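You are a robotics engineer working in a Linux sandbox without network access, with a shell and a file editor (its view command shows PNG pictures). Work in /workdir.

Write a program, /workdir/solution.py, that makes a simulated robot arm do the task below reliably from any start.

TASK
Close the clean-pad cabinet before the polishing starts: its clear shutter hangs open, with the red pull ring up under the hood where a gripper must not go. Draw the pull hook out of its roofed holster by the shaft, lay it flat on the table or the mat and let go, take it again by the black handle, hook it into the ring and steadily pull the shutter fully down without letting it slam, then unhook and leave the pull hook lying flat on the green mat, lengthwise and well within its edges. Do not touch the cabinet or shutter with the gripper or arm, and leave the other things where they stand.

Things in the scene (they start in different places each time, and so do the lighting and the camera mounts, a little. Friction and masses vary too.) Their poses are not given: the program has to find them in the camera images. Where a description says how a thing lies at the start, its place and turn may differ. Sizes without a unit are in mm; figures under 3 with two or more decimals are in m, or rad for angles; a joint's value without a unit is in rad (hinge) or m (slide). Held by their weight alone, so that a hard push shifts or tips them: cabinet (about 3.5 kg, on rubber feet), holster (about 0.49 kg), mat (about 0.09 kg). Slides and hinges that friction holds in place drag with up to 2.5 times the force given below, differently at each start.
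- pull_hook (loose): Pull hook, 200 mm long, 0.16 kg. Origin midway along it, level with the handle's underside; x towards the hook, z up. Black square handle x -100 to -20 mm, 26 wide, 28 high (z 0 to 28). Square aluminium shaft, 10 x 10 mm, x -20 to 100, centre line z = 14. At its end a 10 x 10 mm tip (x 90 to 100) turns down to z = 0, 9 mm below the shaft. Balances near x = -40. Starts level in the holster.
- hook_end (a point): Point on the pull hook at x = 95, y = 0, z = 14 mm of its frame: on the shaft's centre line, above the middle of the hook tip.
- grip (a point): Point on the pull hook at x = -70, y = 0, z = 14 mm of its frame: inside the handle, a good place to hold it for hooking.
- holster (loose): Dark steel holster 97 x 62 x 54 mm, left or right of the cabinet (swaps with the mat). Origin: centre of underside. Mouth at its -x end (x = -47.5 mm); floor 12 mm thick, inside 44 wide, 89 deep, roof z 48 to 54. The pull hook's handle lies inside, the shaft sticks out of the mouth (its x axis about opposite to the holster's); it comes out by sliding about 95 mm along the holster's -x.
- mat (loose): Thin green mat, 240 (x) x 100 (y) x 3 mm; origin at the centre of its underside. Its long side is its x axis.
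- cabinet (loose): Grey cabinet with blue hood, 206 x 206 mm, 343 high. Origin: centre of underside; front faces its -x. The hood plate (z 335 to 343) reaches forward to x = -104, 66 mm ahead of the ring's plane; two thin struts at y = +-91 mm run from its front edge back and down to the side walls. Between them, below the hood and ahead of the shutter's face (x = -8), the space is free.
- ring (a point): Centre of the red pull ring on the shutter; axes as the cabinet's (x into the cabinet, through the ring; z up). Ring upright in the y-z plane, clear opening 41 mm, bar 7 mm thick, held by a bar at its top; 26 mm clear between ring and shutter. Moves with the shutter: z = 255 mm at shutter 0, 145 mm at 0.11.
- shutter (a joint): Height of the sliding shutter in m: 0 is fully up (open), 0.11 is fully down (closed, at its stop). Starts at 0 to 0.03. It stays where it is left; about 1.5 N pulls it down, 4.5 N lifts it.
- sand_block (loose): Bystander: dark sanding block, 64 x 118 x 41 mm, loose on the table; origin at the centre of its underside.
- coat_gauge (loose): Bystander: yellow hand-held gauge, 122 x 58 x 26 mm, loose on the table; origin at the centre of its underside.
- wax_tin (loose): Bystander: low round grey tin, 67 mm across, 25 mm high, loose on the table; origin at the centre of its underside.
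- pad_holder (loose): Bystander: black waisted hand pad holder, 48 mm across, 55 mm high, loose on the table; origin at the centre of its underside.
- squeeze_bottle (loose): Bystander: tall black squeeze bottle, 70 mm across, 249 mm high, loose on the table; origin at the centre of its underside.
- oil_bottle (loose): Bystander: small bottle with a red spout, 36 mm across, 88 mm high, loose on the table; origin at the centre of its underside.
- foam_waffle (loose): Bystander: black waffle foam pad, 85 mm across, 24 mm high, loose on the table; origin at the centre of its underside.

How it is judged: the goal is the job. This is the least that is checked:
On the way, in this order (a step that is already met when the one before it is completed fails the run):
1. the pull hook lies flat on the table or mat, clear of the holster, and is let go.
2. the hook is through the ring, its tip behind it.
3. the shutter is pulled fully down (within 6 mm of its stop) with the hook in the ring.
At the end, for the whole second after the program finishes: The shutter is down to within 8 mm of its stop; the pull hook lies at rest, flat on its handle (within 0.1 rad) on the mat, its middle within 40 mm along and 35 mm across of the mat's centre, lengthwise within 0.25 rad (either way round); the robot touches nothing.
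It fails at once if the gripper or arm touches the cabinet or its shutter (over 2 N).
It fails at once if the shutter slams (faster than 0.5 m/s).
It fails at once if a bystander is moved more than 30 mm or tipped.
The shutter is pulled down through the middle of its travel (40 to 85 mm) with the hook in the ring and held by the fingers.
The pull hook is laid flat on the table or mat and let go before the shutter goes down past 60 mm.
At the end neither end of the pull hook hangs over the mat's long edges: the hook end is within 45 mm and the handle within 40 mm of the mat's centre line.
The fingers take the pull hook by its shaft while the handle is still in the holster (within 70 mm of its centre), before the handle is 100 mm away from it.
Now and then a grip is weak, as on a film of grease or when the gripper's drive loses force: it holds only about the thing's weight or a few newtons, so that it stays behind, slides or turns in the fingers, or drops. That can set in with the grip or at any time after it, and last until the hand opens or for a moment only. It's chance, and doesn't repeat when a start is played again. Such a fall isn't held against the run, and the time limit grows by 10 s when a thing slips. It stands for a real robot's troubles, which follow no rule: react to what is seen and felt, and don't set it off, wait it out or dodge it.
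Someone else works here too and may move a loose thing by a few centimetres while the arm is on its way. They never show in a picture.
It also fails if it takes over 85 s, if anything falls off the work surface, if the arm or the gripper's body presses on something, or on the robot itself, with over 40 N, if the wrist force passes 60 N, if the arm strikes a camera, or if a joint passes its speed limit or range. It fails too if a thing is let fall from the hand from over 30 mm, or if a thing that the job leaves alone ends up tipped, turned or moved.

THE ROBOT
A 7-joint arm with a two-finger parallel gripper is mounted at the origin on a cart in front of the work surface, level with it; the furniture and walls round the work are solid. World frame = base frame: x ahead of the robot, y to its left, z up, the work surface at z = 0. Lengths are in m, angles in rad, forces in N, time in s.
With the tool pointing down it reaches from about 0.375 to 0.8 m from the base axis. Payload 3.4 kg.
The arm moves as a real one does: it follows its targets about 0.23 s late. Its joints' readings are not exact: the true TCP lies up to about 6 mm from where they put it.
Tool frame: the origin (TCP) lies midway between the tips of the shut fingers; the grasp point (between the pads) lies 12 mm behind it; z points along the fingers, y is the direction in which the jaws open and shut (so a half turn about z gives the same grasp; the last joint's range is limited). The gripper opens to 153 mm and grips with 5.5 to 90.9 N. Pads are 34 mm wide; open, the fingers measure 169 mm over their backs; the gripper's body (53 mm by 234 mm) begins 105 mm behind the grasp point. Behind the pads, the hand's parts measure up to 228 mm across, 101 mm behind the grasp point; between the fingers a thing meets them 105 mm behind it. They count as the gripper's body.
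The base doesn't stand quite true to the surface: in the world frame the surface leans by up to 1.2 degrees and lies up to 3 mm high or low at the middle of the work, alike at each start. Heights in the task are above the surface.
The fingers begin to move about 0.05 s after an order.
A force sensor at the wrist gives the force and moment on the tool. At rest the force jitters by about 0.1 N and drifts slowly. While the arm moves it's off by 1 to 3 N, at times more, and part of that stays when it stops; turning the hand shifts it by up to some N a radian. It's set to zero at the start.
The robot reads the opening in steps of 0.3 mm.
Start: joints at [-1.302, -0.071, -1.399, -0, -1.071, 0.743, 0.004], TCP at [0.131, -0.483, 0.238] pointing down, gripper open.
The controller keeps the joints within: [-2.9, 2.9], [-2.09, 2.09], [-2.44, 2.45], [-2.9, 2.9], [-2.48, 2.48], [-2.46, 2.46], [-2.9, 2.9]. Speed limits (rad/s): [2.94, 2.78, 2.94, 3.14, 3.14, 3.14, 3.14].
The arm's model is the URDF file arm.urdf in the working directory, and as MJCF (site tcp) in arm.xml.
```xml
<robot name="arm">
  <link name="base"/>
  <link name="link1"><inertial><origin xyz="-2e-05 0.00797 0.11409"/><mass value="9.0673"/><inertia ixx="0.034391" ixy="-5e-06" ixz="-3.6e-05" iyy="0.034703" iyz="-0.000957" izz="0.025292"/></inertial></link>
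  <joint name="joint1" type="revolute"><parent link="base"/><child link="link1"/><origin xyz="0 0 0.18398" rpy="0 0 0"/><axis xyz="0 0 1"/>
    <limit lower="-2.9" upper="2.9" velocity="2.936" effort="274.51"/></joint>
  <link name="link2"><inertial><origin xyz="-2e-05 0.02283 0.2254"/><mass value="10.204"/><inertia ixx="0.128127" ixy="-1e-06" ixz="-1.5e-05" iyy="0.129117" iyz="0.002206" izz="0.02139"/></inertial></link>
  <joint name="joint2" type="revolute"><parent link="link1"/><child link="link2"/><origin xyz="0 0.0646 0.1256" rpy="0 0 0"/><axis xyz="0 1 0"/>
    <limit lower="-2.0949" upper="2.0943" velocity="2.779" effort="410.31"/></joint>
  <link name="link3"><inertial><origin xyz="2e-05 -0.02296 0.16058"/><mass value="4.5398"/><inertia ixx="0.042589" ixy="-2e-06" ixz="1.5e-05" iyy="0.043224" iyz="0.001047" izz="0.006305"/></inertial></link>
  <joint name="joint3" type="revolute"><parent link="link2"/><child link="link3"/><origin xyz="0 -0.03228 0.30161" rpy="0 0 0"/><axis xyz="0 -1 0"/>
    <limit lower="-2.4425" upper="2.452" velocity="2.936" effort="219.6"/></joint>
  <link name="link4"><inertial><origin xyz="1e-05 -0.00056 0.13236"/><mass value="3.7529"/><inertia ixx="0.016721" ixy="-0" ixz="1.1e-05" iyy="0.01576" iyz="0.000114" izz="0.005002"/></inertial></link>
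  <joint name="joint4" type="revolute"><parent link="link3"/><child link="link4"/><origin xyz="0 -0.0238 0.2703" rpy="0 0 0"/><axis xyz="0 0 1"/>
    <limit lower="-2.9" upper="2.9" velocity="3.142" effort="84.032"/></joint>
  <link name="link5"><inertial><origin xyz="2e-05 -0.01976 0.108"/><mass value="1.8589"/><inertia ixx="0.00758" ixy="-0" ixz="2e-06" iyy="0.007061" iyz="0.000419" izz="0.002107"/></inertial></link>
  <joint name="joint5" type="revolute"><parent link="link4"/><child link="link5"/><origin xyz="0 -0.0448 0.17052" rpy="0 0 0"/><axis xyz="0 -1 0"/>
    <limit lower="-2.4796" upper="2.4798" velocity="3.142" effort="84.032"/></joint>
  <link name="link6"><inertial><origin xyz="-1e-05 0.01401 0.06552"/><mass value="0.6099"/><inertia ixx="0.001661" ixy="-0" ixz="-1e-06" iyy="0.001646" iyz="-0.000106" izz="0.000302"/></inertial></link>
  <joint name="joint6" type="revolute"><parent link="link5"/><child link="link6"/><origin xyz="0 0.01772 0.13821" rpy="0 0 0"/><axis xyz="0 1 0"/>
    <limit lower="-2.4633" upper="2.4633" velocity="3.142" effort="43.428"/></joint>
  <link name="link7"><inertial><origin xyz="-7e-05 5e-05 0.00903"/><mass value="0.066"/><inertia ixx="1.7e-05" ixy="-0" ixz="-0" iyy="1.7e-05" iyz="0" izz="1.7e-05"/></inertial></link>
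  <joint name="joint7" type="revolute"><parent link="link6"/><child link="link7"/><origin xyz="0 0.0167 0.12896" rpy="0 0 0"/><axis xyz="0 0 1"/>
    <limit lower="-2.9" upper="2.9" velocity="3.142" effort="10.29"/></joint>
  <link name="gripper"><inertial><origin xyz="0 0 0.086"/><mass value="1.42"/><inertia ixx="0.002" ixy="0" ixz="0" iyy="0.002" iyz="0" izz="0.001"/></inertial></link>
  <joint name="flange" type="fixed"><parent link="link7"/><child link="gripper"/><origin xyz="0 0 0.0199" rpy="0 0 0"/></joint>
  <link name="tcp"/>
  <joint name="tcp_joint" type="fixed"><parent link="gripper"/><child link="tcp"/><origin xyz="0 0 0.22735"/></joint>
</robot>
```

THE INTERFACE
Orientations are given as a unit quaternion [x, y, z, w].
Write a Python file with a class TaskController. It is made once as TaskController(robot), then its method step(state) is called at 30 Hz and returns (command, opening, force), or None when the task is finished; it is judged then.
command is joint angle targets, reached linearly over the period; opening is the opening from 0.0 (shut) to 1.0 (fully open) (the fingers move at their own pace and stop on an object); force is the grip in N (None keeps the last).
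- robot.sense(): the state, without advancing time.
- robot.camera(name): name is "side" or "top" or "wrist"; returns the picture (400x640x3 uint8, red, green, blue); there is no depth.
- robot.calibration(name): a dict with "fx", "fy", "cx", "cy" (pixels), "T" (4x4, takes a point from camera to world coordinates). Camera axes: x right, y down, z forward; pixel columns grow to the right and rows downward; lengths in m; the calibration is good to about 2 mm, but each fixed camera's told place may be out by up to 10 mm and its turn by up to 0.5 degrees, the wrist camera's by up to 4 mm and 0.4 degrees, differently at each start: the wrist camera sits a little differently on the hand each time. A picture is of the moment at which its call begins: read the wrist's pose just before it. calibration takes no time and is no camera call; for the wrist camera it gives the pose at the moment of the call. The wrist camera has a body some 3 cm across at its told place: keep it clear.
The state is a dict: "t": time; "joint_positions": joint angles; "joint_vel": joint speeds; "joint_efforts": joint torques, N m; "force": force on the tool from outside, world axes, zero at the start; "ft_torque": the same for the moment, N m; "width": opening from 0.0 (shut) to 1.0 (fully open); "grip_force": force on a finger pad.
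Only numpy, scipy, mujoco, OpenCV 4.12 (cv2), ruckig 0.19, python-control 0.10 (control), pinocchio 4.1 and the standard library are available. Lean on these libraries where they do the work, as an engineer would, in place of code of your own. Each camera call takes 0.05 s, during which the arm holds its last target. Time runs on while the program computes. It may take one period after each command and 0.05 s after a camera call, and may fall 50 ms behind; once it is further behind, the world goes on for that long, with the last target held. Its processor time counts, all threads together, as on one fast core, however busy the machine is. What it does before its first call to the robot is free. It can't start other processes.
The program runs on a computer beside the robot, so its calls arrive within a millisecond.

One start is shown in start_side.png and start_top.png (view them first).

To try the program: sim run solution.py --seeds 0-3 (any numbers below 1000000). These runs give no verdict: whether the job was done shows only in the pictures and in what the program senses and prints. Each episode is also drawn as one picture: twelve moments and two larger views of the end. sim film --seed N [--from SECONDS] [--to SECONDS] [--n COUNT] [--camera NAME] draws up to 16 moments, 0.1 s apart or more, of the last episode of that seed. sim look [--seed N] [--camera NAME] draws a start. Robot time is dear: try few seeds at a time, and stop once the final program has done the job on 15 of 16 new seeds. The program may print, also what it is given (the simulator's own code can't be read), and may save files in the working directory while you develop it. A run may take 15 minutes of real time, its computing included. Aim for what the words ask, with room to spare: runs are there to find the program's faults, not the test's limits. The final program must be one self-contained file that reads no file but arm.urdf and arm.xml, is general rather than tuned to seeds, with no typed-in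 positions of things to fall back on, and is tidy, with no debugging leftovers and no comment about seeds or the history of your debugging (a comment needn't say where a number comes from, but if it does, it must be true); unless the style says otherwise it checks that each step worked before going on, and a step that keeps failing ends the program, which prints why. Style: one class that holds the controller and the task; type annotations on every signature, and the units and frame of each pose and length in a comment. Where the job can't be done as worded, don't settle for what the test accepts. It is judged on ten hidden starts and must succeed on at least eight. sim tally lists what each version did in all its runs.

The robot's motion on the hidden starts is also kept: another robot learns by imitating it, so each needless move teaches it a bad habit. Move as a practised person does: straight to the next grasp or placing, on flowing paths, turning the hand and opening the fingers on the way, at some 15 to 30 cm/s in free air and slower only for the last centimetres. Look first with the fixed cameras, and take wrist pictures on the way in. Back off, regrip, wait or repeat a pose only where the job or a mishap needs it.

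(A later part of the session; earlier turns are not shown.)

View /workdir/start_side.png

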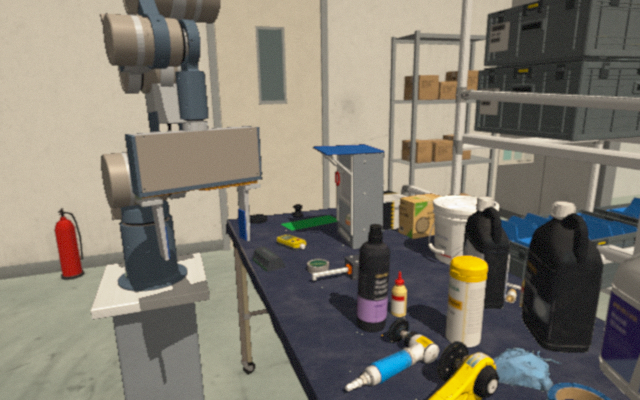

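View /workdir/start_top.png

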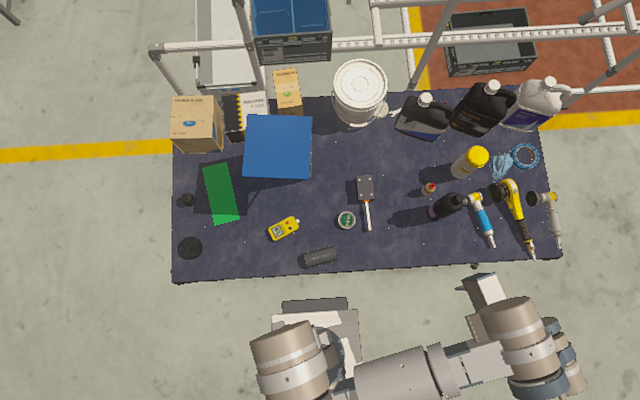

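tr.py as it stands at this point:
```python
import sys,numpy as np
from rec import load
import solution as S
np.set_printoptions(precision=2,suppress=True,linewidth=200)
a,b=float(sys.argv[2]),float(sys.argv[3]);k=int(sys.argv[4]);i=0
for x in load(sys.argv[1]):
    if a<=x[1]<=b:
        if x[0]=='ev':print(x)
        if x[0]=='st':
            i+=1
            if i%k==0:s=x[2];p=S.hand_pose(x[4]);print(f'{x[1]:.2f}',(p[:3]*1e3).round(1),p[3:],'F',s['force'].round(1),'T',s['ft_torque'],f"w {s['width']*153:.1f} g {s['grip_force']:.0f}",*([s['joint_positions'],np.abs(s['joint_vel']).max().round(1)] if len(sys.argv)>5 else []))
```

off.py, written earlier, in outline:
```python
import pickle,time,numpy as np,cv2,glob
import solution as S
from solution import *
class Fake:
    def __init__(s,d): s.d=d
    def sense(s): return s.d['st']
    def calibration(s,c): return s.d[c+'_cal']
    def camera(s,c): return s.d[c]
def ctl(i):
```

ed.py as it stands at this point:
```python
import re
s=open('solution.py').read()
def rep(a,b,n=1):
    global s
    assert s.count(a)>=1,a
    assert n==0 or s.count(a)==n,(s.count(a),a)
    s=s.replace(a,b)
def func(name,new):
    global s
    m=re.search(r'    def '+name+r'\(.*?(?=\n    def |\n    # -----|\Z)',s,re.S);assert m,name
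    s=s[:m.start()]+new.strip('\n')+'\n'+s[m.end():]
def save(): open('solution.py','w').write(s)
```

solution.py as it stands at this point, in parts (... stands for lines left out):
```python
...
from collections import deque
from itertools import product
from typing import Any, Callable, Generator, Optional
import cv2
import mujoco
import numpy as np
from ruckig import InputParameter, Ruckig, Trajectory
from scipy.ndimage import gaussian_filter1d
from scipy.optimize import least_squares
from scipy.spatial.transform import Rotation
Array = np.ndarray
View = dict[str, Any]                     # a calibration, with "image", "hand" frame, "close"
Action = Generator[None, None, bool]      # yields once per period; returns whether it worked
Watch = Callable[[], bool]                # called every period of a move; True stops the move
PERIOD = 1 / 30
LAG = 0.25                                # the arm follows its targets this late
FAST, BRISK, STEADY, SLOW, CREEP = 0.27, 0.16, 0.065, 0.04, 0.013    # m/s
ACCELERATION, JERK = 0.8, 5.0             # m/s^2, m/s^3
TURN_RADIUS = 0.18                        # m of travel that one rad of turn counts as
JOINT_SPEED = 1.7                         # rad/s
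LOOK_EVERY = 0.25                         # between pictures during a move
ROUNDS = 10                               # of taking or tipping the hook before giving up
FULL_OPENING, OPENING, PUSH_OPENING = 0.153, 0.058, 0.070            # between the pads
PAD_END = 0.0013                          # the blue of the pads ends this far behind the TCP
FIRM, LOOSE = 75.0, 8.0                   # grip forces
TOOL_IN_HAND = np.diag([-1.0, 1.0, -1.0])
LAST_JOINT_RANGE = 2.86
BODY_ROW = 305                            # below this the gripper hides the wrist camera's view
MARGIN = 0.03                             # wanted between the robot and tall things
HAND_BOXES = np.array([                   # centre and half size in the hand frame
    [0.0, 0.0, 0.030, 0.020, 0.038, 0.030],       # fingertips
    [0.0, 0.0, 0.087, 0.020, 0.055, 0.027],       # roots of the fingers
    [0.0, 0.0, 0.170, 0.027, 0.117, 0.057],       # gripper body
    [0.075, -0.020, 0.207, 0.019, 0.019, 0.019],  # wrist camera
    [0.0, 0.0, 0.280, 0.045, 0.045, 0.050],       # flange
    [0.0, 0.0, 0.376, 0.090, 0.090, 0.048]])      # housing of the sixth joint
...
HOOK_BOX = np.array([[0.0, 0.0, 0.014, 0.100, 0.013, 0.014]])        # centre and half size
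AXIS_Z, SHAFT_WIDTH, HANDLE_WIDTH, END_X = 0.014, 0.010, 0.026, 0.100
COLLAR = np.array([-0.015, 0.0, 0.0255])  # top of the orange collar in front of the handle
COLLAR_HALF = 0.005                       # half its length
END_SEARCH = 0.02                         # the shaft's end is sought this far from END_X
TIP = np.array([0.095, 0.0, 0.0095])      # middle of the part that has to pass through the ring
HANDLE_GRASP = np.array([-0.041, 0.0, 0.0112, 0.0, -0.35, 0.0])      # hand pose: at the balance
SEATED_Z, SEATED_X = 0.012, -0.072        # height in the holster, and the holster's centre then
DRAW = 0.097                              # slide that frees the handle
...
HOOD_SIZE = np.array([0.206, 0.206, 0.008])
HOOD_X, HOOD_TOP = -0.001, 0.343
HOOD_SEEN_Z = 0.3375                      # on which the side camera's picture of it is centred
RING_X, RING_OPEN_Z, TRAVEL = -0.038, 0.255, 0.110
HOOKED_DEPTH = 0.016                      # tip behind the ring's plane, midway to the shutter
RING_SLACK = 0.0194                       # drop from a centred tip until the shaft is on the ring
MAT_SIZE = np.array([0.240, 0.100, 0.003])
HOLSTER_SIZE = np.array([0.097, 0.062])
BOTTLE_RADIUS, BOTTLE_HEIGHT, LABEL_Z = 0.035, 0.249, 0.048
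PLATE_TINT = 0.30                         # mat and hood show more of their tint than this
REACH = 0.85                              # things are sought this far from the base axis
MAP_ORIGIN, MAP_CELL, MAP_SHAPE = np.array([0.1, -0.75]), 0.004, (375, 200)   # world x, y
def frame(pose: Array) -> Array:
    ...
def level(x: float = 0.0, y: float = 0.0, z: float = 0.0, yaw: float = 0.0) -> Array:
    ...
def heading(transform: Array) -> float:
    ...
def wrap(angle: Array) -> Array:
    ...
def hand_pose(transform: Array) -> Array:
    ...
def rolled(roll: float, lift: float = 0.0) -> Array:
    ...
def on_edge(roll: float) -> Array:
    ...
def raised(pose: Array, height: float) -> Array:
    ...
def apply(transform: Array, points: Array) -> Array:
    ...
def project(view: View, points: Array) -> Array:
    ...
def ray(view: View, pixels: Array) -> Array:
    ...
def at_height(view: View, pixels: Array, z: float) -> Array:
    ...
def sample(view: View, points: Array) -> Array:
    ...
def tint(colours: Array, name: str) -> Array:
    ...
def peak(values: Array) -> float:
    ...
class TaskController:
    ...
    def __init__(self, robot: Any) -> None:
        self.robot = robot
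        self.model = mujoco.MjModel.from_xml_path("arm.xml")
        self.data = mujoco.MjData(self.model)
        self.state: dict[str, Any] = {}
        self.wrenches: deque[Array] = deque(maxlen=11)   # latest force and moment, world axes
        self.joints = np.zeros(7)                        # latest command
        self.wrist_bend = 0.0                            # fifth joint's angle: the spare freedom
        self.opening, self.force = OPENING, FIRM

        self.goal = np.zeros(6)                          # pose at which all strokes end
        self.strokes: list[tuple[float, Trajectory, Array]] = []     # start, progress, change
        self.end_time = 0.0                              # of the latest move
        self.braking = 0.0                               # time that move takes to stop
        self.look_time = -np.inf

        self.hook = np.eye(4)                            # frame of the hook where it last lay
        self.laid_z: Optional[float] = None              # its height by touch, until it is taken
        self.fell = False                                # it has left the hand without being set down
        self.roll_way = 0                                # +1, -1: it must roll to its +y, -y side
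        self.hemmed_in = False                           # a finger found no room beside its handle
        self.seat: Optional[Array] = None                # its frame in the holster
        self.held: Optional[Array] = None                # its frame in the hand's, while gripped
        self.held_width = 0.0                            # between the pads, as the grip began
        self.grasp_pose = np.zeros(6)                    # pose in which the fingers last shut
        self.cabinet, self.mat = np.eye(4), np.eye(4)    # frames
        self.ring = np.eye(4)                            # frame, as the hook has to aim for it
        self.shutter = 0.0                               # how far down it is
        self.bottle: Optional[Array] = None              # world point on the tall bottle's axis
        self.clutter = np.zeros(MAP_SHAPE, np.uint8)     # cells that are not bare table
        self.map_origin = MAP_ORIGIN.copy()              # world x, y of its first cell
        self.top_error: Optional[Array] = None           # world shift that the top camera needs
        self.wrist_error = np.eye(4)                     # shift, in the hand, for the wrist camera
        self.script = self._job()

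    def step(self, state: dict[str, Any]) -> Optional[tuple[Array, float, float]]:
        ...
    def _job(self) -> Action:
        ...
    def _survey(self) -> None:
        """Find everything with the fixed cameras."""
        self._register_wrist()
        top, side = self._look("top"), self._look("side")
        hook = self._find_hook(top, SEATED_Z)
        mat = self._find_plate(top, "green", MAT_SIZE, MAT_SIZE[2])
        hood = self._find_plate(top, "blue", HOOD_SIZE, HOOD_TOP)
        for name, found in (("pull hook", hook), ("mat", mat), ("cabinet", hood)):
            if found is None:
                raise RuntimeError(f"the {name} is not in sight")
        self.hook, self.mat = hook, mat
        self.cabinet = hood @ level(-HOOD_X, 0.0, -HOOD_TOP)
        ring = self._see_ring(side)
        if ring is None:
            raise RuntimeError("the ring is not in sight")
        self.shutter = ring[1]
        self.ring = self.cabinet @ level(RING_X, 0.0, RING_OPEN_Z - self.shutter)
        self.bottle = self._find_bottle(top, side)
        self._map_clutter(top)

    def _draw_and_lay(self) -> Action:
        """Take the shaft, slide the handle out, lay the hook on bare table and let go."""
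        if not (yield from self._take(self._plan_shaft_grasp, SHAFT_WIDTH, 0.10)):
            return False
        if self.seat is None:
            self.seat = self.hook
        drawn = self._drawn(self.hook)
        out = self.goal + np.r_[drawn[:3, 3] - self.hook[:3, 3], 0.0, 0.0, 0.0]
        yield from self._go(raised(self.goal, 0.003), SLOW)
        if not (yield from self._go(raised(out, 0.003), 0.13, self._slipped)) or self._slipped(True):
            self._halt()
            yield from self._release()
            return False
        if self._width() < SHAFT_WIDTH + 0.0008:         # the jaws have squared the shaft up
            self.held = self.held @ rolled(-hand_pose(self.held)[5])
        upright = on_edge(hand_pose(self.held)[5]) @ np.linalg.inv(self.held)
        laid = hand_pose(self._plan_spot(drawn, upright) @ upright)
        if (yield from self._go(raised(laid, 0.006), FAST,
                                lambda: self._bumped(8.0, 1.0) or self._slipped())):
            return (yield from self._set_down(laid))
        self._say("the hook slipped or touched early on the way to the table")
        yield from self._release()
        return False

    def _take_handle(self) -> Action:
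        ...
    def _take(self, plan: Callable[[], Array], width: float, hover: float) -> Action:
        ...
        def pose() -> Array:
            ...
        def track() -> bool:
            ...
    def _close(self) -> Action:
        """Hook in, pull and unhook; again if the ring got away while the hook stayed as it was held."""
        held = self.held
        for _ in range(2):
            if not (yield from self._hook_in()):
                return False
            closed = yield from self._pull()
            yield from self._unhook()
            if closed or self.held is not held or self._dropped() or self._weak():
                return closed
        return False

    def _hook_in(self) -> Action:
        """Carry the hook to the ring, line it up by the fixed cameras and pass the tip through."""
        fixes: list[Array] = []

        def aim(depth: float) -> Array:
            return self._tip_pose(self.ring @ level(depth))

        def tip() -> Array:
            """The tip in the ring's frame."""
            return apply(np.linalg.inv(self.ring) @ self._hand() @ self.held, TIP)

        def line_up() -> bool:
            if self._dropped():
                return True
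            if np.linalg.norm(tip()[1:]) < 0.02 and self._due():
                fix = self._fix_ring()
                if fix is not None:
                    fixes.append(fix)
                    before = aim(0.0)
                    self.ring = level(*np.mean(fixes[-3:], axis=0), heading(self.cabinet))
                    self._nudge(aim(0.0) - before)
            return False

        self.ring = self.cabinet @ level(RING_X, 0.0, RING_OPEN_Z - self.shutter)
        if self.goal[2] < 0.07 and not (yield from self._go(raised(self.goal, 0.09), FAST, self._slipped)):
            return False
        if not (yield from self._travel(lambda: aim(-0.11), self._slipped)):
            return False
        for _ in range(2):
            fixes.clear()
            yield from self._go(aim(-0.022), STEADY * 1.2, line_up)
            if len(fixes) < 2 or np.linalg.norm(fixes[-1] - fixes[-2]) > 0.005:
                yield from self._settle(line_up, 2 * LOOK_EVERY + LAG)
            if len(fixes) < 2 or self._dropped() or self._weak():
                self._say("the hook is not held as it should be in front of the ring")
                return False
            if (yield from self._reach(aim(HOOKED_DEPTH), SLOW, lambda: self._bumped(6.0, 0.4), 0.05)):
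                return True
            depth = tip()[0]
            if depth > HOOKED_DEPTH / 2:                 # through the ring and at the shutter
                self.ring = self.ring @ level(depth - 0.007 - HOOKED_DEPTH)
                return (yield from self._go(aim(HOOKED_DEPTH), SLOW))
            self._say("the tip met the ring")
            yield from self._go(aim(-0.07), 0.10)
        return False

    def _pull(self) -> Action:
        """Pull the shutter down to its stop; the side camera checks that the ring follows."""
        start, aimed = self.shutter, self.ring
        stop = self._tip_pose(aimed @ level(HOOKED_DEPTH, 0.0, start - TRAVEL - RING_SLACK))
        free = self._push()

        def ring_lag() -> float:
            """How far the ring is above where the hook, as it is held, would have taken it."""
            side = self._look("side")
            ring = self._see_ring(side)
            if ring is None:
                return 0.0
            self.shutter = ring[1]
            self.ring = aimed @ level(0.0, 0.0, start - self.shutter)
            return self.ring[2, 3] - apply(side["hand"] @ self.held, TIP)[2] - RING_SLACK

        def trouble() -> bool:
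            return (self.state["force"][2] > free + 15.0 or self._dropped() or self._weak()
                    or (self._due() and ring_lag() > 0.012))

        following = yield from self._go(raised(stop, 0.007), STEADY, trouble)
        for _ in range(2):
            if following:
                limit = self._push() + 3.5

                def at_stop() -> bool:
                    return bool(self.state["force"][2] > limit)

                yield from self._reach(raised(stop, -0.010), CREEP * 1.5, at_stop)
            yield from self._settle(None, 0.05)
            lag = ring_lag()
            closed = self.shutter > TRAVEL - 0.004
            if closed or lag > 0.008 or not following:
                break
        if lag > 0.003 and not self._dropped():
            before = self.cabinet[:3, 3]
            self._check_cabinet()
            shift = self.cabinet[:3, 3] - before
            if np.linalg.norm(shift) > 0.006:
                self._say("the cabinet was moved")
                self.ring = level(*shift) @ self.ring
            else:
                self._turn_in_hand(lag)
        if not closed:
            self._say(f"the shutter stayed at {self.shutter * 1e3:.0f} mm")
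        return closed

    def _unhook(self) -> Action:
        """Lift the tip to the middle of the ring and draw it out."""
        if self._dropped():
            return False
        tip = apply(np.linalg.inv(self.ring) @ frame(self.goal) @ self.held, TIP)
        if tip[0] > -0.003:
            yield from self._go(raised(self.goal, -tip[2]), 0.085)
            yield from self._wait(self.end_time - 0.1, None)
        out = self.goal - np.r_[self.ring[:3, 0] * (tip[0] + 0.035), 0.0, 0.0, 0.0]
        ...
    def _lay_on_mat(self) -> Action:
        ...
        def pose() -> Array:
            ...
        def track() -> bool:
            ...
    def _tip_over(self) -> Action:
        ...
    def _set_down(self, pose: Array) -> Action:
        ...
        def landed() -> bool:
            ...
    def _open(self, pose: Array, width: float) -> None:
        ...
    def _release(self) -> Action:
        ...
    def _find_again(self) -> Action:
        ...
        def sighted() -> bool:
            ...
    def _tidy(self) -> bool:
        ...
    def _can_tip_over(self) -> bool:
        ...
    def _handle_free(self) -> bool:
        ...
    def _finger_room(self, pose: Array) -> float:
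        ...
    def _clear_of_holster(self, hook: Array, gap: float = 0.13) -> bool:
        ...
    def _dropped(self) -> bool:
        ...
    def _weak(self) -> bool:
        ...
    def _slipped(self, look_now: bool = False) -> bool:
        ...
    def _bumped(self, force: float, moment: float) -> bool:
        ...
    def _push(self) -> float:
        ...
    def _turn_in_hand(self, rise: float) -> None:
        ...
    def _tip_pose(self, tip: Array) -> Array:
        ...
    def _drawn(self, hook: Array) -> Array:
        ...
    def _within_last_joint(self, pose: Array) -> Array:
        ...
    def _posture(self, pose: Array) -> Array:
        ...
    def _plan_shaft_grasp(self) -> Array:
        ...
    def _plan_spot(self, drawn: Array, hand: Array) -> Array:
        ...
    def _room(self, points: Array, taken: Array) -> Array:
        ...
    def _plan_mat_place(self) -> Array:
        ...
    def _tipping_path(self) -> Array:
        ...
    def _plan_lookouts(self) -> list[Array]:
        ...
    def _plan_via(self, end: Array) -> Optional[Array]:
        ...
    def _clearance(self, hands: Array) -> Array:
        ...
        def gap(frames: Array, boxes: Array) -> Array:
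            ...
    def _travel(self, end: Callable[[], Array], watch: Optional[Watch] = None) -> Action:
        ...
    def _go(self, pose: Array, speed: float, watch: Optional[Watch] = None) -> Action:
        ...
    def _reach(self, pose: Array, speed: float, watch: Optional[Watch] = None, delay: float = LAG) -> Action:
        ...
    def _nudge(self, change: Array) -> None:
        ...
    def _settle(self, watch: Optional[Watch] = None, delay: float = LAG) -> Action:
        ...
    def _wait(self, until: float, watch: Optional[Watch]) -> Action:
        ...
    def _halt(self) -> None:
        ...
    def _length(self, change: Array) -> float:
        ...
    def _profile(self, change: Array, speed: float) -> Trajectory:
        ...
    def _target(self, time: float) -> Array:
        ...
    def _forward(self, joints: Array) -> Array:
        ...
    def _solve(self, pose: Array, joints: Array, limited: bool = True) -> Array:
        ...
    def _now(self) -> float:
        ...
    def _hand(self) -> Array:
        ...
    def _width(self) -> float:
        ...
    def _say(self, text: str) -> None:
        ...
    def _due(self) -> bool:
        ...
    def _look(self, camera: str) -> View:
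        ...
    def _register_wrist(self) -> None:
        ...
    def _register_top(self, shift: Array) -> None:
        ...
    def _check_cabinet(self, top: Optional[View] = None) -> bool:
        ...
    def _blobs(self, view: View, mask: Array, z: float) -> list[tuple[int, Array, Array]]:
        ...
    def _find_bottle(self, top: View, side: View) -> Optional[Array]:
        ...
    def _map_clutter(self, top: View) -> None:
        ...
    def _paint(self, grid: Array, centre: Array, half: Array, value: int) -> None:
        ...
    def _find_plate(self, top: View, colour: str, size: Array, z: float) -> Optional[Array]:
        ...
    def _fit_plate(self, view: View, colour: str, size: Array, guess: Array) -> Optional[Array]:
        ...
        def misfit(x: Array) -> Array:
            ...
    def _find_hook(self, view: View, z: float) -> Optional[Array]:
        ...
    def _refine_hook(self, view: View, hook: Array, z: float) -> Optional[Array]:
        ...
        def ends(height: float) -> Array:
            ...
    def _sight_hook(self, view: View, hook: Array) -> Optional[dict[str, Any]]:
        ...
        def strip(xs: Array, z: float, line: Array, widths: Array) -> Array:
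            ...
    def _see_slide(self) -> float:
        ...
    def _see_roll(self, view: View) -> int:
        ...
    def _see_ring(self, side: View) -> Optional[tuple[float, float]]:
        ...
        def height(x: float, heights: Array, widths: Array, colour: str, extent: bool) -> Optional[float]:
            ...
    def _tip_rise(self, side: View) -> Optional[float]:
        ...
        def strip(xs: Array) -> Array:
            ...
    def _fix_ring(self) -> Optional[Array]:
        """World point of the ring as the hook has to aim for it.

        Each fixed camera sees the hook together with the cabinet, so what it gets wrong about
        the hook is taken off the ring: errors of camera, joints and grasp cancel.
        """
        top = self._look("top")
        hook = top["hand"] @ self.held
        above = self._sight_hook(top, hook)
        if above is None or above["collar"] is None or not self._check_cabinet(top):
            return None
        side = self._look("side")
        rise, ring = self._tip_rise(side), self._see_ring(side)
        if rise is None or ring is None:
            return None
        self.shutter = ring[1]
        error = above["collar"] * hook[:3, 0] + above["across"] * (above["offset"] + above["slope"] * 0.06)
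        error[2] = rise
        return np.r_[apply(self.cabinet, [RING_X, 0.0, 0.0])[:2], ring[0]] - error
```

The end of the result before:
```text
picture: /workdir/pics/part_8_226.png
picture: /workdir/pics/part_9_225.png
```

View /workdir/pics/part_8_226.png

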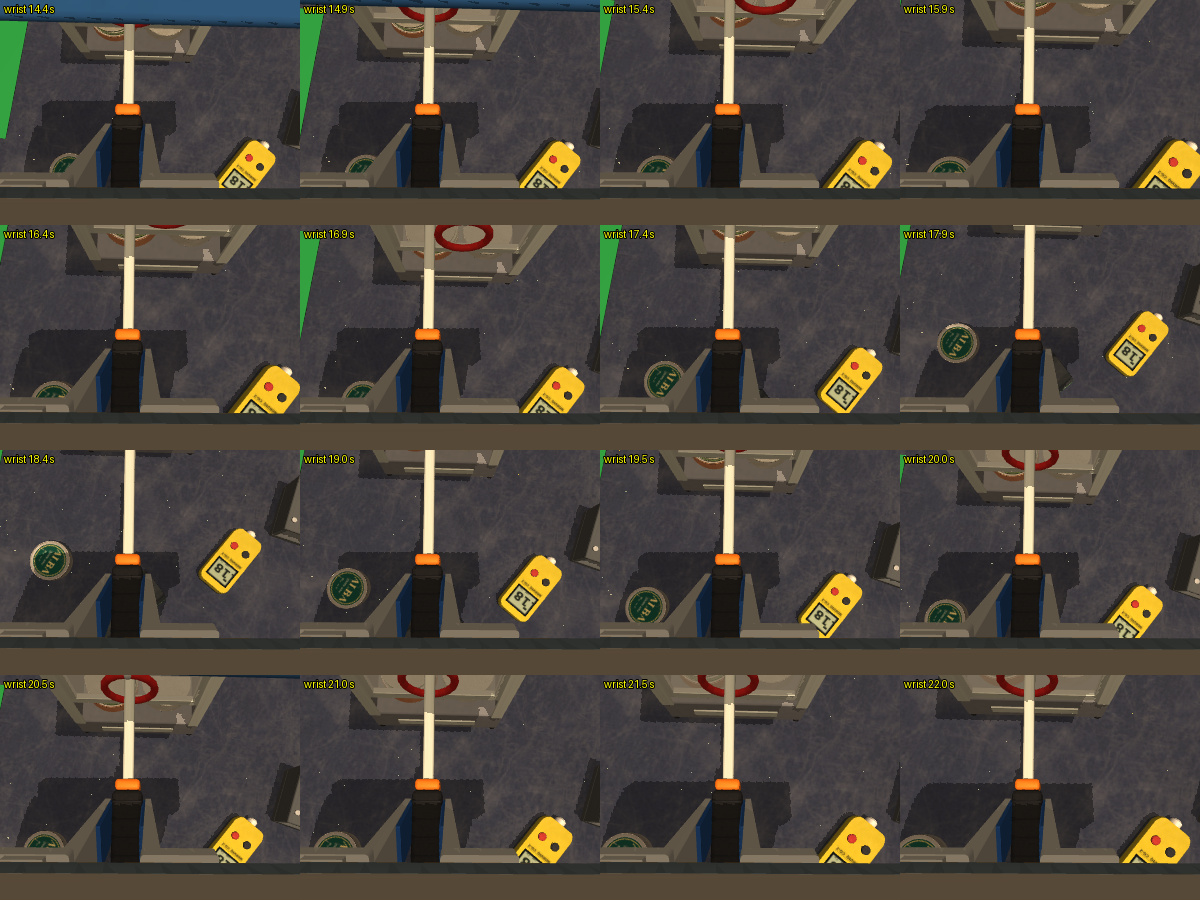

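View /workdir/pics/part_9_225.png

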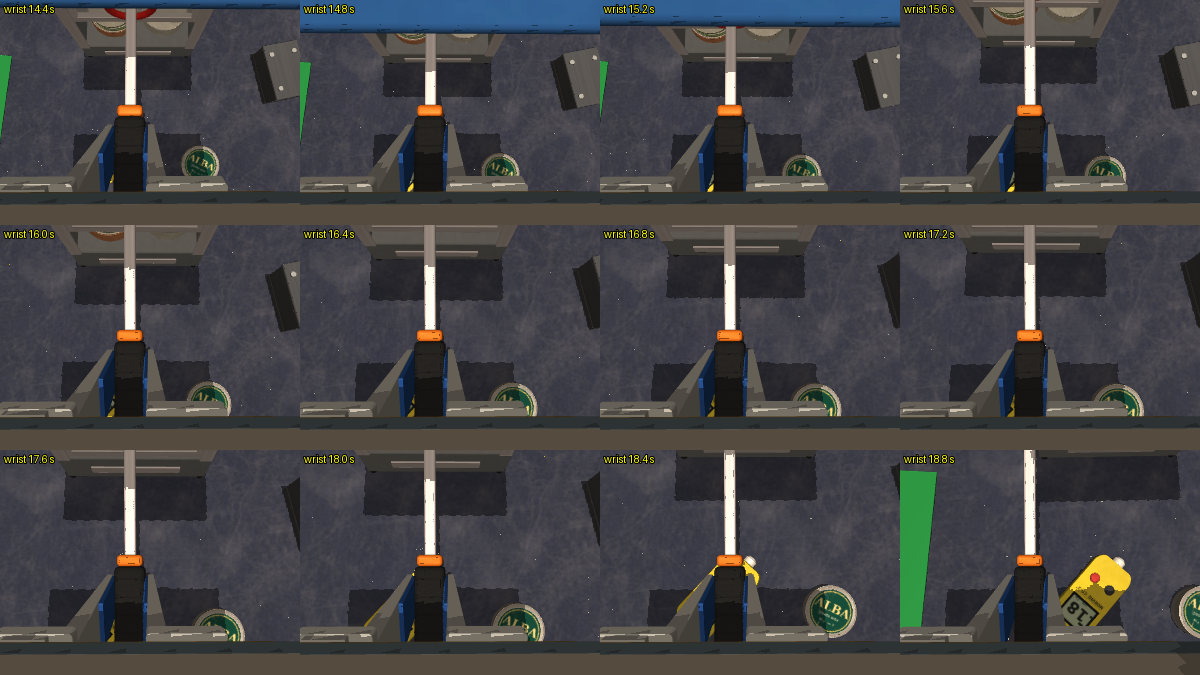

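```bash
cd /workdir && sim run dev.py --seeds 225; sim run dev.py --seeds 207; cat rec.py
```

```text
seed 225: ran (22.87 s)
  peaks (forces smoothed over 0.04 s; joint_speed as a share of its limit): {'wrist_N': 20.82, 'joint_speed': 0.49}; upsets: ['cabinet was moved 20 mm at 15.2 s']
  printed:
    record 25111195
      _pull 14.7-16.8 True hook [ 437.7 -242.7   -6.   -81.6] sh 110.0 ring [656.1   6.6 145.6  -6.9] w 25.5
      _find_again 20.6-21.4 True hook [605.1 323.3   7.3 -10.9] sh 110.0 ring [656.1   6.6 145.6  -6.9] w 25.5
    21.6 s: shutter closed, hook on the mat
seed 225 drawn, picture: /workdir/pics/film_118_225.png
1 run
seed 207: ran (23.22 s)
  peaks (forces smoothed over 0.04 s; joint_speed as a share of its limit): {'wrist_N': 17.49, 'joint_speed': 0.5}; upsets: ['cabinet was moved 16 mm at 14.9 s']
  printed:
    record 25158684
      _pull 15.2-17.1 True hook [424.2 302.9   2.3 125.8] sh 108.3 ring [629.4 -78.8 140.8   1.9] w 25.5
      _find_again 20.9-21.8 True hook [ 614.9 -340.5   -1.4    0.6] sh 108.3 ring [629.4 -78.8 140.8   1.9] w 25.5
    21.9 s: shutter closed, hook on the mat
seed 207 drawn, picture: /workdir/pics/film_119_207.png
1 run
import pickle,cv2,numpy as np,sys
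def load(n):
    import glob;o=[]
    for p in sorted(glob.glob(f'/workdir/d/r{n}.pkl*')):
        f=open(p,'rb')
        while 1:
            try:o.append(pickle.load(f))
            except Exception:break
    return o
if __name__=='__main__':
    n,cam,a,b=sys.argv[1],sys.argv[2],float(sys.argv[3]),float(sys.argv[4]);k=int(sys.argv[5]) if len(sys.argv)>5 else 9
    ps=[x for x in load(n) if x[0]=='pic' and x[2] in cam and a<=x[1]<=b]
    if len(ps)>k: ps=[ps[int(i)] for i in np.linspace(0,len(ps)-1,k)]
    t=[]
    for _,tt,c,v,_ in ps:
        r=v['image'][...,::-1].copy()
        if c=='side':r=cv2.resize(r[130:260,240:448],(640,400),interpolation=cv2.INTER_CUBIC)
        if c=='top':r=cv2.resize(r[110:310,160:480],(640,400),interpolation=cv2.INTER_CUBIC)
        cv2.putText(r,f"t={tt:.2f}",(5,390),0,.7,(0,255,255),2);t.append(r)
    while len(t)%3:t.append(t[0]*0)
    cv2.imwrite('m.png',np.vstack([np.hstack(t[i:i+3]) for i in range(0,len(t),3)]))
```

```bash
cd /workdir && python3 rec.py 25111195 side 14.5 17.2 9; cp m.png m1.png; python3 rec.py 25158684 side 14.5 17.5 6; python3 tr.py 25111195 14.6 17.6 3; cat > cb.py <<'EOF'
from off import *
from rec import load
c=ctl(0)
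for n in sys.argv[1:] if (sys:=__import__('sys')) else 0:
  for x in load(n):
    if x[0]=='pic' and x[2] in('top','side') and 13<x[1]<24:
        v=dict(x[3]);v['image']=v['image'].astype('f4');c.cabinet=x[4]['cabinet']
        if x[2]=='top': print(n,round(x[1],2),c._check_cabinet(v),P(c.cabinet))
        else:
            foot=apply(c.cabinet,[RING_X,0,0]);a=np.cross([0,0,1.],foot-v['T'][:3,3]);a/=np.linalg.norm(a);H=np.arange(.085,.315,.001);W=np.arange(-.06,.06,.001)
            r=np.clip(tint(sample(v,foot+np.outer(H,[0,0,1])[:,None]+W[:,None]*a),'red')-.2,0,1);print('   side',round(x[1],2),round(np.average(W,weights=r.sum(0))*1e3,1),c._see_ring(v))
EOF
python3 cb.py 25111195 25158684
```

View /workdir/m1.png

```text
14.68 [533.1  21.4 232.2] [-0.12 -0.35 -0.  ] F [ 3.1  1.5 -0.7] T [ 0.12  0.51 -0.03] w 25.5 g 75
('ev', 14.7167, '_pull')
14.83 [536.   21.  232.1] [-0.12 -0.35 -0.  ] F [ 3.3  1.4 -0.4] T [ 0.11  0.51 -0.04] w 25.5 g 75
14.93 [536.7  21.  232. ] [-0.12 -0.35  0.  ] F [ 3.1  1.7 -0.6] T [ 0.11  0.54 -0.04] w 25.5 g 75
15.03 [537.6  21.1 230.9] [-0.12 -0.35  0.  ] F [3.1 1.5 0.3] T [ 0.11  0.5  -0.02] w 25.5 g 75
15.18 [537.3  21.1 223.4] [-0.12 -0.35  0.  ] F [ 3.   0.7 -0. ] T [ 0.11  0.52 -0.03] w 25.5 g 75
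15.28 [537.4  21.1 217.1] [-0.12 -0.35  0.  ] F [2.5 0.9 1.3] T [-0.02  0.14 -0.13] w 25.5 g 75
15.43 [537.3  21.2 207.3] [-0.12 -0.35  0.  ] F [3.6 1.5 1.8] T [-0.03 -0.01 -0.12] w 25.5 g 75
15.53 [537.4  21.3 201.2] [-0.12 -0.35  0.  ] F [2.7 1.6 2. ] T [ 0.01  0.16 -0.12] w 25.5 g 75
15.68 [537.4  21.1 191.1] [-0.12 -0.35  0.  ] F [3.7 1.5 1.6] T [ 0.03 -0.01 -0.08] w 25.5 g 75
15.78 [537.3  20.9 184.9] [-0.12 -0.35  0.  ] F [2.7 1.3 1.7] T [ 0.06  0.12 -0.06] w 25.5 g 75
15.88 [537.4  20.9 178.4] [-0.12 -0.35  0.  ] F [3.  1.6 1.7] T [ 0.06  0.1  -0.08] w 25.5 g 75
16.03 [537.2  20.8 168.5] [-0.12 -0.35  0.  ] F [2.8 1.4 1.6] T [ 0.07  0.04 -0.06] w 25.5 g 75
16.13 [537.4  20.7 162.3] [-0.12 -0.35  0.  ] F [2.9 1.4 1.7] T [ 0.08  0.14 -0.04] w 25.5 g 75
16.28 [537.3  20.7 152.2] [-0.12 -0.35  0.  ] F [3.3 0.9 2. ] T [ 0.06 -0.02 -0.07] w 25.5 g 75
16.38 [537.3  20.8 146.1] [-0.12 -0.35  0.  ] F [3.5 1.8 2.1] T [ 0.05  0.06 -0.04] w 25.5 g 75
16.48 [537.2  20.8 140.1] [-0.12 -0.35 -0.  ] F [3.7 2.  1.4] T [ 0.04 -0.02 -0.07] w 25.5 g 75
16.58 [536.8  20.9 135.6] [-0.12 -0.35 -0.  ] F [3.6 1.6 1.5] T [ 0.07  0.04 -0.05] w 25.5 g 75
16.68 [537.4  20.9 133.4] [-0.12 -0.35  0.  ] F [1.6 1.4 6.4] T [-0.09 -0.61 -0.13] w 25.5 g 75
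('ev', 16.8, '_unhook')
16.83 [538.2  20.9 132.4] [-0.12 -0.35  0.  ] F [1.7 1.4 8.5] T [-0.12 -1.02 -0.13] w 25.5 g 75
16.93 [538.5  20.9 132.8] [-0.12 -0.35  0.  ] F [2.2 1.  6.8] T [-0.13 -0.77 -0.14] w 25.5 g 75
17.03 [538.4  20.9 133.6] [-0.12 -0.35  0.  ] F [4.7 1.5 4.3] T [-0.05 -0.78 -0.09] w 25.5 g 75
17.13 [536.9  20.6 135.4] [-0.12 -0.35 -0.  ] F [3.7 1.6 0.3] T [ 0.1   0.2  -0.06] w 25.5 g 75
17.23 [535.9  20.4 139.2] [-0.12 -0.35 -0.  ] F [ 3.3  1.3 -0.8] T [ 0.12  0.55 -0.05] w 25.5 g 75
17.33 [536.9  20.7 144.2] [-0.12 -0.35 -0.  ] F [ 3.5  1.4 -0. ] T [ 0.11  0.5  -0.03] w 25.5 g 75
17.43 [536.5  20.9 147. ] [-0.12 -0.35 -0.  ] F [ 3.7  1.1 -0.1] T [ 0.11  0.44 -0.04] w 25.5 g 75
17.53 [532.4  21.7 148. ] [-0.12 -0.35  0.  ] F [ 3.8  1.3 -0.5] T [ 0.1   0.45 -0.04] w 25.5 g 75
   side 13.03 0.7 (np.float64(0.23049999301480845), 0.026031295689542044)
25111195 13.32 True [694.2   2.6  -0.   -6.9]
   side 13.37 0.7 (np.float64(0.2307499914701366), 0.02578703237946009)
   side 14.75 0.1 (np.float64(0.2304999914701366), 0.026021096455630666)
   side 15.03 -0.1 (np.float64(0.2302499914701366), 0.026276781657477294)
   side 15.32 -20.2 (np.float64(0.2259999914701366), 0.031059143353155516)
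   side 15.6 -19.7 (np.float64(0.2084999914701366), 0.048563693300999355)
   side 15.88 -20.3 (np.float64(0.19024999147013658), 0.0668165424233639)
   side 16.17 -20.7 (np.float64(0.17224999147013656), 0.08480879647962644)
   side 16.75 -19.7 (np.float64(0.14699999147013654), 0.11002958459445261)
25158684 13.13 True [666.3 -76.4  -0.    1.9]
   side 13.18 11.8 (np.float64(0.22849997447021297), 0.0219890592712792)
25158684 13.47 True [666.3 -76.4  -0.    1.9]
   side 13.52 11.8 (np.float64(0.22874996931335898), 0.021731437283319305)
25158684 13.8 True [666.3 -76.4  -0.    1.9]
   side 13.85 12.0 (np.float64(0.22824996380314524), 0.022233646580451655)
   side 15.23 -4.1 (np.float64(0.23049996380314525), 0.02107492844554959)
   side 15.52 -3.4 (np.float64(0.23049996380314525), 0.02107849598353656)
   side 15.8 -3.3 (np.float64(0.21949996380314524), 0.03203838927242353)
   side 16.08 -4.2 (np.float64(0.20199996380314522), 0.049583361243554)
   side 16.37 -5.5 (np.float64(0.1832499638031452), 0.06833476632961669)
   side 16.65 -5.4 (np.float64(0.1652499638031452), 0.08633935172375615)
   side 17.1 -5.0 (np.float64(0.14324996380314517), 0.10831142406118652)
```

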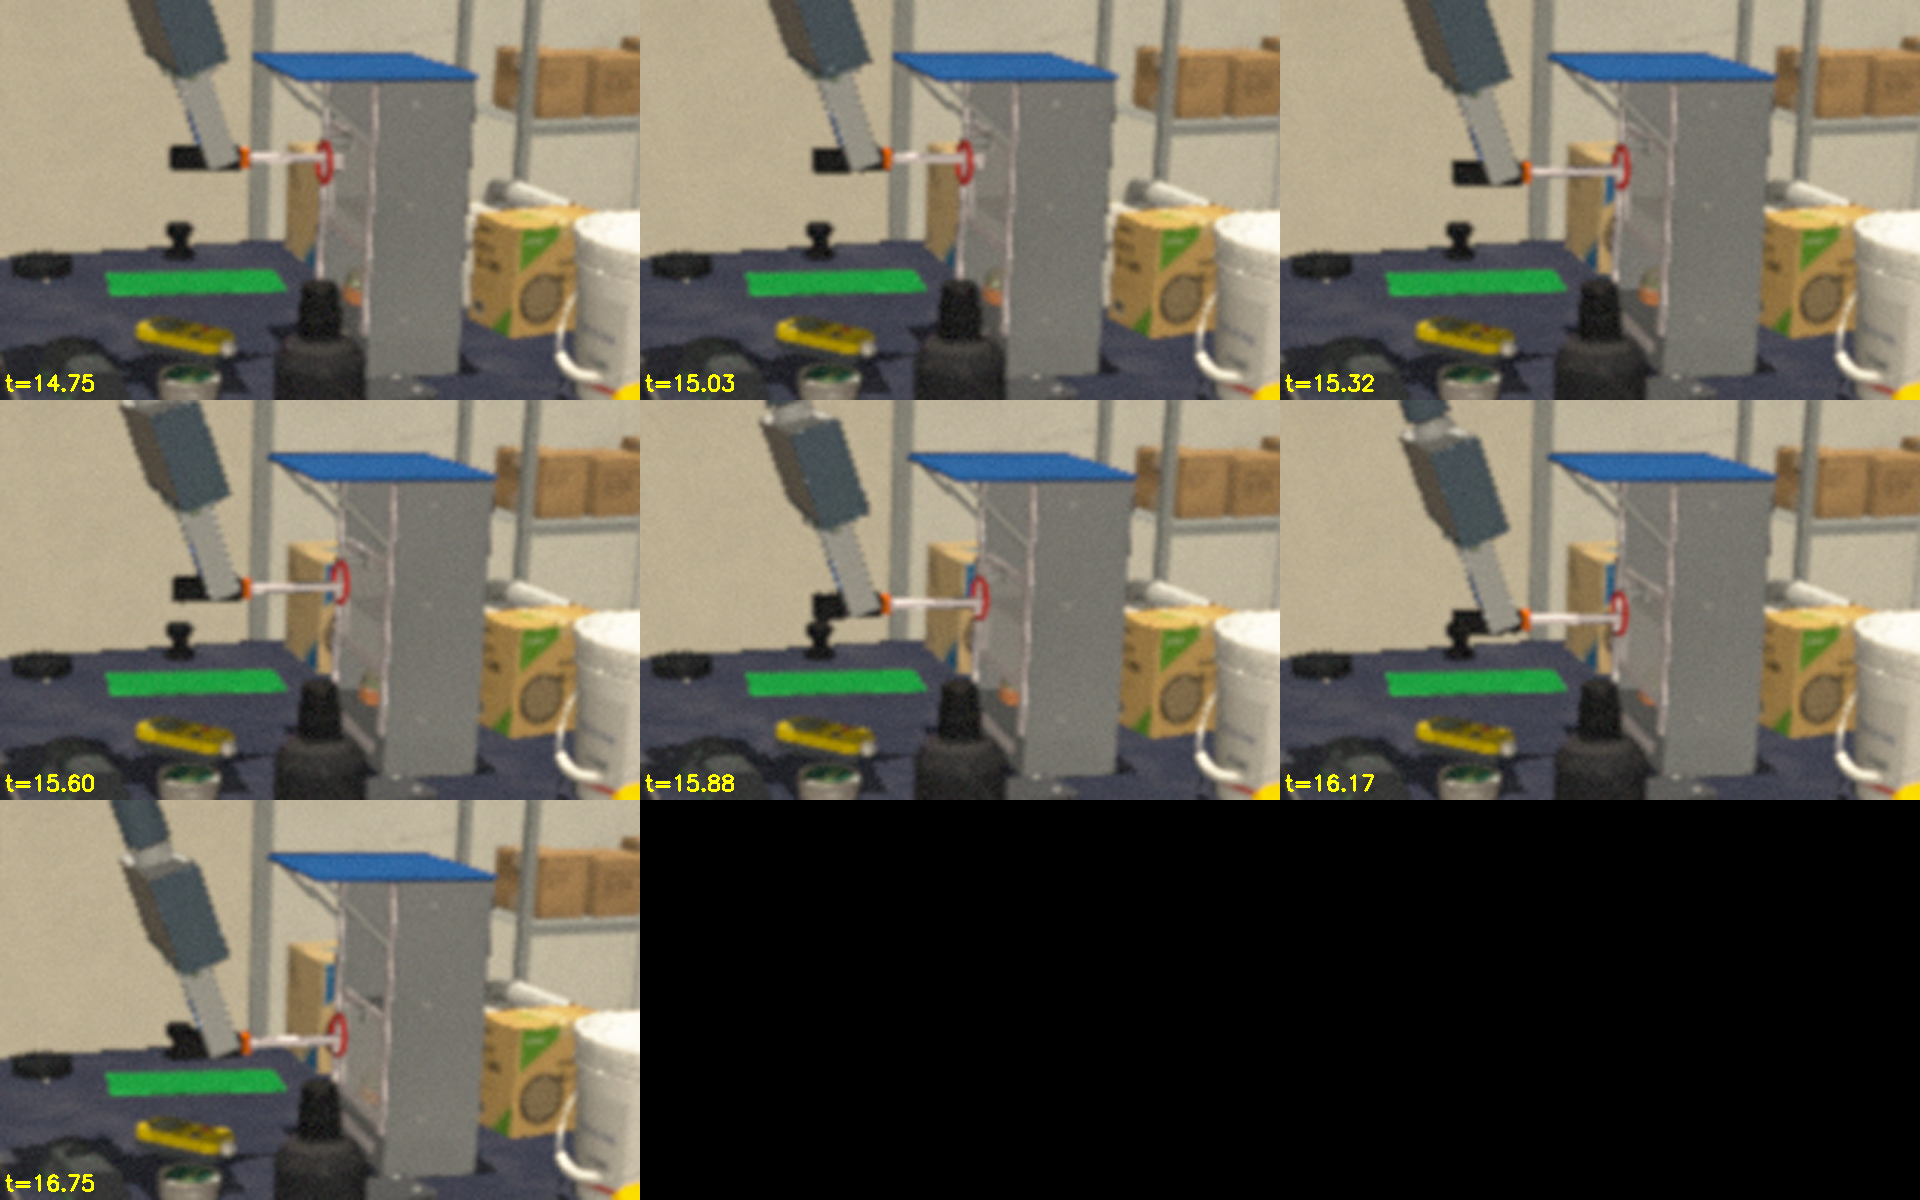

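```bash
cd /workdir && cp solution.py bak20.py && cat > e21.py <<'EOF'
from ed import *
func('_see_ring','''
    def _see_ring(self, side: View) -> Optional[tuple[float, float, float]]:
        """The ring in the side camera's picture: its height, from that and the hood the shutter's,
        and how far across the view it is from where the cabinet's frame puts it.
        """
        def strength(x: float, heights: Array, widths: Array, colour: str) -> Array:
            foot = apply(self.cabinet, [x, 0.0, 0.0])
            across = np.cross([0.0, 0.0, 1.0], foot - side["T"][:3, 3])
            across /= np.linalg.norm(across)
            grid = foot + np.outer(heights, [0, 0, 1])[:, None] + widths[:, None] * across
            return tint(sample(side, grid), colour)

        hood_zs, ring_zs = np.arange(0.295, 0.385, 0.001), np.arange(0.085, 0.315, 0.0005)
        offsets = np.arange(-0.05, 0.05, 0.0015)
        blue = np.clip(strength(HOOD_X, hood_zs, np.arange(-0.16, 0.16, 0.003), "blue") - 0.15, 0.0, 0.25)
        red = strength(RING_X, ring_zs, offsets, "red")
        if not blue.any() or red.max() < 0.2:
            return None
        rows, columns = np.nonzero(red > 0.4 * red.max())
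        low, high = ring_zs[rows[[0, -1]]]
        if not 0.042 < high - low < 0.066:
            return None
        ring, hood = (low + high) / 2, np.average(hood_zs, weights=blue.sum(axis=1))
        shutter = hood - ring - (HOOD_SEEN_Z - RING_OPEN_Z)
        return float(ring + self.cabinet[2, 3]), float(shutter), float(offsets[columns].mean())
''')
rep('''        self.shutter = ring[1]
        error = above''','''        height, self.shutter, self.ring_offset = ring
        error = above''')
rep("[:2], ring[0]] - error","[:2], height] - error")
rep('''        self.shutter = 0.0     ''','''        self.ring_offset = 0.0                           # across the side view, when lined up with
        self.shutter = 0.0     ''')
func('_pull','''
    def _pull(self) -> Action:
        """Pull the shutter down to its stop; the side camera checks that the ring stays on the hook."""
        start, aimed = self.shutter, self.ring
        stop = self._tip_pose(aimed @ level(HOOKED_DEPTH, 0.0, start - TRAVEL - RING_SLACK))
        free = self._push()
        lag = 0.0                                        # ring above where the hook should have it
        moved = False                                    # ring shifted along the hook

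        def hooked() -> bool:
            nonlocal lag, moved
            side = self._look("side")
            ring = self._see_ring(side)
            if ring is not None:
                _, self.shutter, offset = ring
                self.ring = aimed @ level(0.0, 0.0, start - self.shutter)
                lag = self.ring[2, 3] - apply(side["hand"] @ self.held, TIP)[2] - RING_SLACK
                moved = abs(offset - self.ring_offset) > 0.006
            return lag < 0.012 and not moved

        def trouble() -> bool:
            return (self.state["force"][2] > free + 15.0 or self._dropped() or self._weak()
                    or (self._due() and not hooked()))

        following = yield from self._go(raised(stop, 0.007), STEADY, trouble)
        for _ in range(2):
            if following:
                limit = self._push() + 3.5

                def at_stop() -> bool:
                    return bool(self.state["force"][2] > limit)

                yield from self._reach(raised(stop, -0.010), CREEP * 1.5, at_stop)
            yield from self._settle(None, 0.05)
            following = hooked() and following and lag < 0.008
            closed = self.shutter > TRAVEL - 0.004 and not moved
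            if closed or not following:
                break
        if moved or (lag > 0.003 and not self._dropped()):
            before = self.cabinet[:3, 3]
            self._check_cabinet()
            shift = self.cabinet[:3, 3] - before
            if moved or np.linalg.norm(shift) > 0.006:
                self._say("the cabinet was moved")
                self.ring = level(*shift) @ self.ring
            else:
                self._turn_in_hand(lag)
        if not closed:
            self._say(f"the pull ended with the shutter at {self.shutter * 1e3:.0f} mm")
        return closed
''')
rep('''                    self.ring = level(*np.mean(fixes[-3:], axis=0), heading(self.cabinet))
''','''                    alike = [other for other in fixes[-3:] if np.linalg.norm(other - fix) < 0.006]
                    self.ring = level(*np.mean(alike, axis=0), heading(self.cabinet))
''')
rep('''        if not (yield from self._travel(lambda: aim(-0.11), self._slipped)):
''','''        run_up = 0.04 if np.linalg.norm(tip()) < 0.08 else 0.11
        if not (yield from self._travel(lambda: aim(-run_up), self._slipped)):
''')
rep('''        held = self.held
        for _ in range(2):''','''        held = self.held
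        for _ in range(3):''')
save()
EOF
python3 e21.py; cat > cc.py <<'EOF'
from off import *
from rec import load
import re,bak20
c=ctl(0);b=bak20.TaskController(c.robot);dm=0
for f in sorted(glob.glob('d/r*.pkl')):
    n=re.findall(r'r(\d+)',f)[0];o=[];pull=False;base=None
    for x in load(n):
        if x[0]=='ev': pull=x[2]=='_pull'
        if x[0]=='pic' and x[2]=='side':
            v=dict(x[3]);v['image']=v['image'].astype('f4');b.cabinet=c.cabinet=x[4]['cabinet'];r=c._see_ring(v);q=b._see_ring(v)
            assert (r is None)==(q is None)
            if r is None: o.append(None);continue
            dm=max(dm,abs(r[0]-q[0]),abs(r[1]-q[1]))
            if pull:o.append(round((r[2]-base)*1e3,1))
            else: base=r[2]
    print(n,o)
print(dm)
EOF
python3 cc.py; sim run dev.py --seeds 225-226
```

```text
0 [None, -1.6, -1.6, -0.9, -1.0, -1.2, -1.2, -1.2]
20719492 [None, -0.9, -1.1, -0.6, -0.8, -0.9, -1.0, -1.1, -0.9]
20719626 [None, -1.8, -1.7, -1.1, -1.0, -1.0, -0.9, -0.4, -0.3]
20820509 [None, -1.4, -1.5, -1.2, -0.3, -0.4, -0.1, 10.4, -1.3, -1.4, -1.0, -0.7]
21029913 [None, -0.8, -0.8, -1.3, -1.2, -0.1, 0.3, -0.1, 0.1]
21029915 [None]
21029920 [None, -0.8, -1.0, -0.7, -0.5, -0.6, 0.2, 0.6, 0.9]
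21108802 [None, -0.9, -1.1, -0.5, -0.3, -0.1, -0.0, -0.3]
21108932 [None, -1.4, -1.5, -0.6, -0.7, -0.5, -0.4, -0.3]
21113394 [None, -1.6, -1.6, -1.4, -1.4, -1.0, -0.7, -1.1, -0.4]
21114250 [None, -2.1, -1.7, -1.2, -1.2, -1.3, -1.2, -1.3]
21331831 [None, -1.9, -1.7, -1.6, -1.4, -0.9, -1.0, -1.3, -0.6]
21332266 [None, -1.7, -1.8, -1.1, -1.3, -1.3, -0.9, -0.8, -0.7]
21333264 [None, -1.6, -1.7, -1.6, -1.3, -1.5, -1.1, -1.7, -1.7, -1.0, -0.7, -0.7, -0.9, -0.4]
21334331 [None, -1.8, -1.8, -1.7, -1.4, -1.2, -0.9, -0.8, -0.4]
21525454 [None, -0.1, -0.2, 0.4, 0.5, -0.0, 0.8, 0.9, 1.0]
21526299 [None, -1.9, -1.7, -1.7, -1.3, -1.2, -2.7, -2.6]
21527530 [None, -1.9, -1.8, -1.7, -1.4, -1.0, -0.9, -1.2, -0.4]
21528105 [None, -1.8, -1.7, -1.6, -1.4, -0.9, -0.9, -1.0, -0.7]
21768207 [None]
21768949 [None, -1.8, -1.8, -1.4, -1.5, -1.0, -0.9, -1.2, -0.5]
22031776 [None, -1.9, -1.9, -1.7, -1.5, -1.0, -0.9, -1.3, -0.6]
22210467 [None, -1.1, -1.2, -1.0, -0.7, -0.5, -0.9, -1.2, -1.2]
22316627 [None, -16.9, -13.2, -12.2, -12.2, -12.1, -1.3, -1.0, -0.5, -0.5, -1.0, -0.1, 0.3]
22988726 [None, -1.9, -1.7, -1.5, -1.3, -0.9, -0.8, -1.0, -0.7]
23290383 [None, -1.3, -1.4, -1.3, -0.9, -0.6, -0.6, -0.2]
23290421 [None, -1.3, -1.3, -0.7, -0.4, -0.2, -0.2, -0.4, -0.6]
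24101789 [None, -1.2, -1.3, -0.9, -0.9, -1.1, -1.1, -1.3, -1.2]
24196260 [None, -1.2, -1.4, -1.0, -0.7, -1.0, -1.1, -1.4, -1.2]
24689472 [None, -1.4, -1.2, -0.7, -0.7, -0.9, -1.3, -1.1, -0.6]
25111195 [None, -0.6, -0.8, -20.8, -20.8, -21.0, -21.2, -20.8]
25158684 [None, -15.5, -15.2, -15.0, -15.4, -16.3, -16.4, -16.4]
0
seed 225: ran (26.95 s)
  peaks (forces smoothed over 0.04 s; joint_speed as a share of its limit): {'wrist_N': 20.82, 'joint_speed': 0.49}; upsets: ['cabinet was moved 20 mm at 15.2 s']
  printed:
    record 25307506
    15.5 s: the cabinet was moved
    15.5 s: the pull ended with the shutter at 41 mm
      _pull 14.7-15.5 False hook [ 437.7 -242.7   -6.   -81.6] sh 40.8 ring [674.7   1.1 212.3  -6.9] w 25.5
      _pull 18.8-20.9 True hook [ 437.7 -242.7   -6.   -81.6] sh 109.7 ring [675.4   0.8 141.8  -6.8] w 25.5
      _find_again 24.6-25.5 True hook [605.1 323.    7.4 -10.6] sh 109.7 ring [675.4   0.8 141.8  -6.8] w 25.5
    25.6 s: shutter closed, hook on the mat
seed 226: ran (27.73 s)
  peaks (forces smoothed over 0.04 s; joint_speed as a share of its limit): {'wrist_N': 8.38, 'joint_speed': 0.55}; upsets: ['cabinet was moved 32 mm at 15.2 s']
  printed:
    record 25307411
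    15.7 s: the cabinet was moved
    15.7 s: the pull ended with the shutter at 51 mm
      _pull 14.3-15.7 False hook [ 376.8 -337.8   -7.8  -98.8] sh 51.5 ring [654.3 -20.8 195.9   7.6] w 25.5
      _pull 19.7-21.5 True hook [ 376.8 -337.8   -7.8  -98.8] sh 110.1 ring [656.3 -20.5 136.6   7.5] w 25.5
      _find_again 25.4-26.3 True hook [617.2 290.4   6.3  -0. ] sh 110.1 ring [656.3 -20.5 136.6   7.5] w 25.5
    26.4 s: shutter closed, hook on the mat
seed 225 drawn, picture: /workdir/pics/film_121_225.png
seed 226 drawn, picture: /workdir/pics/film_121_226.png
2 run
```

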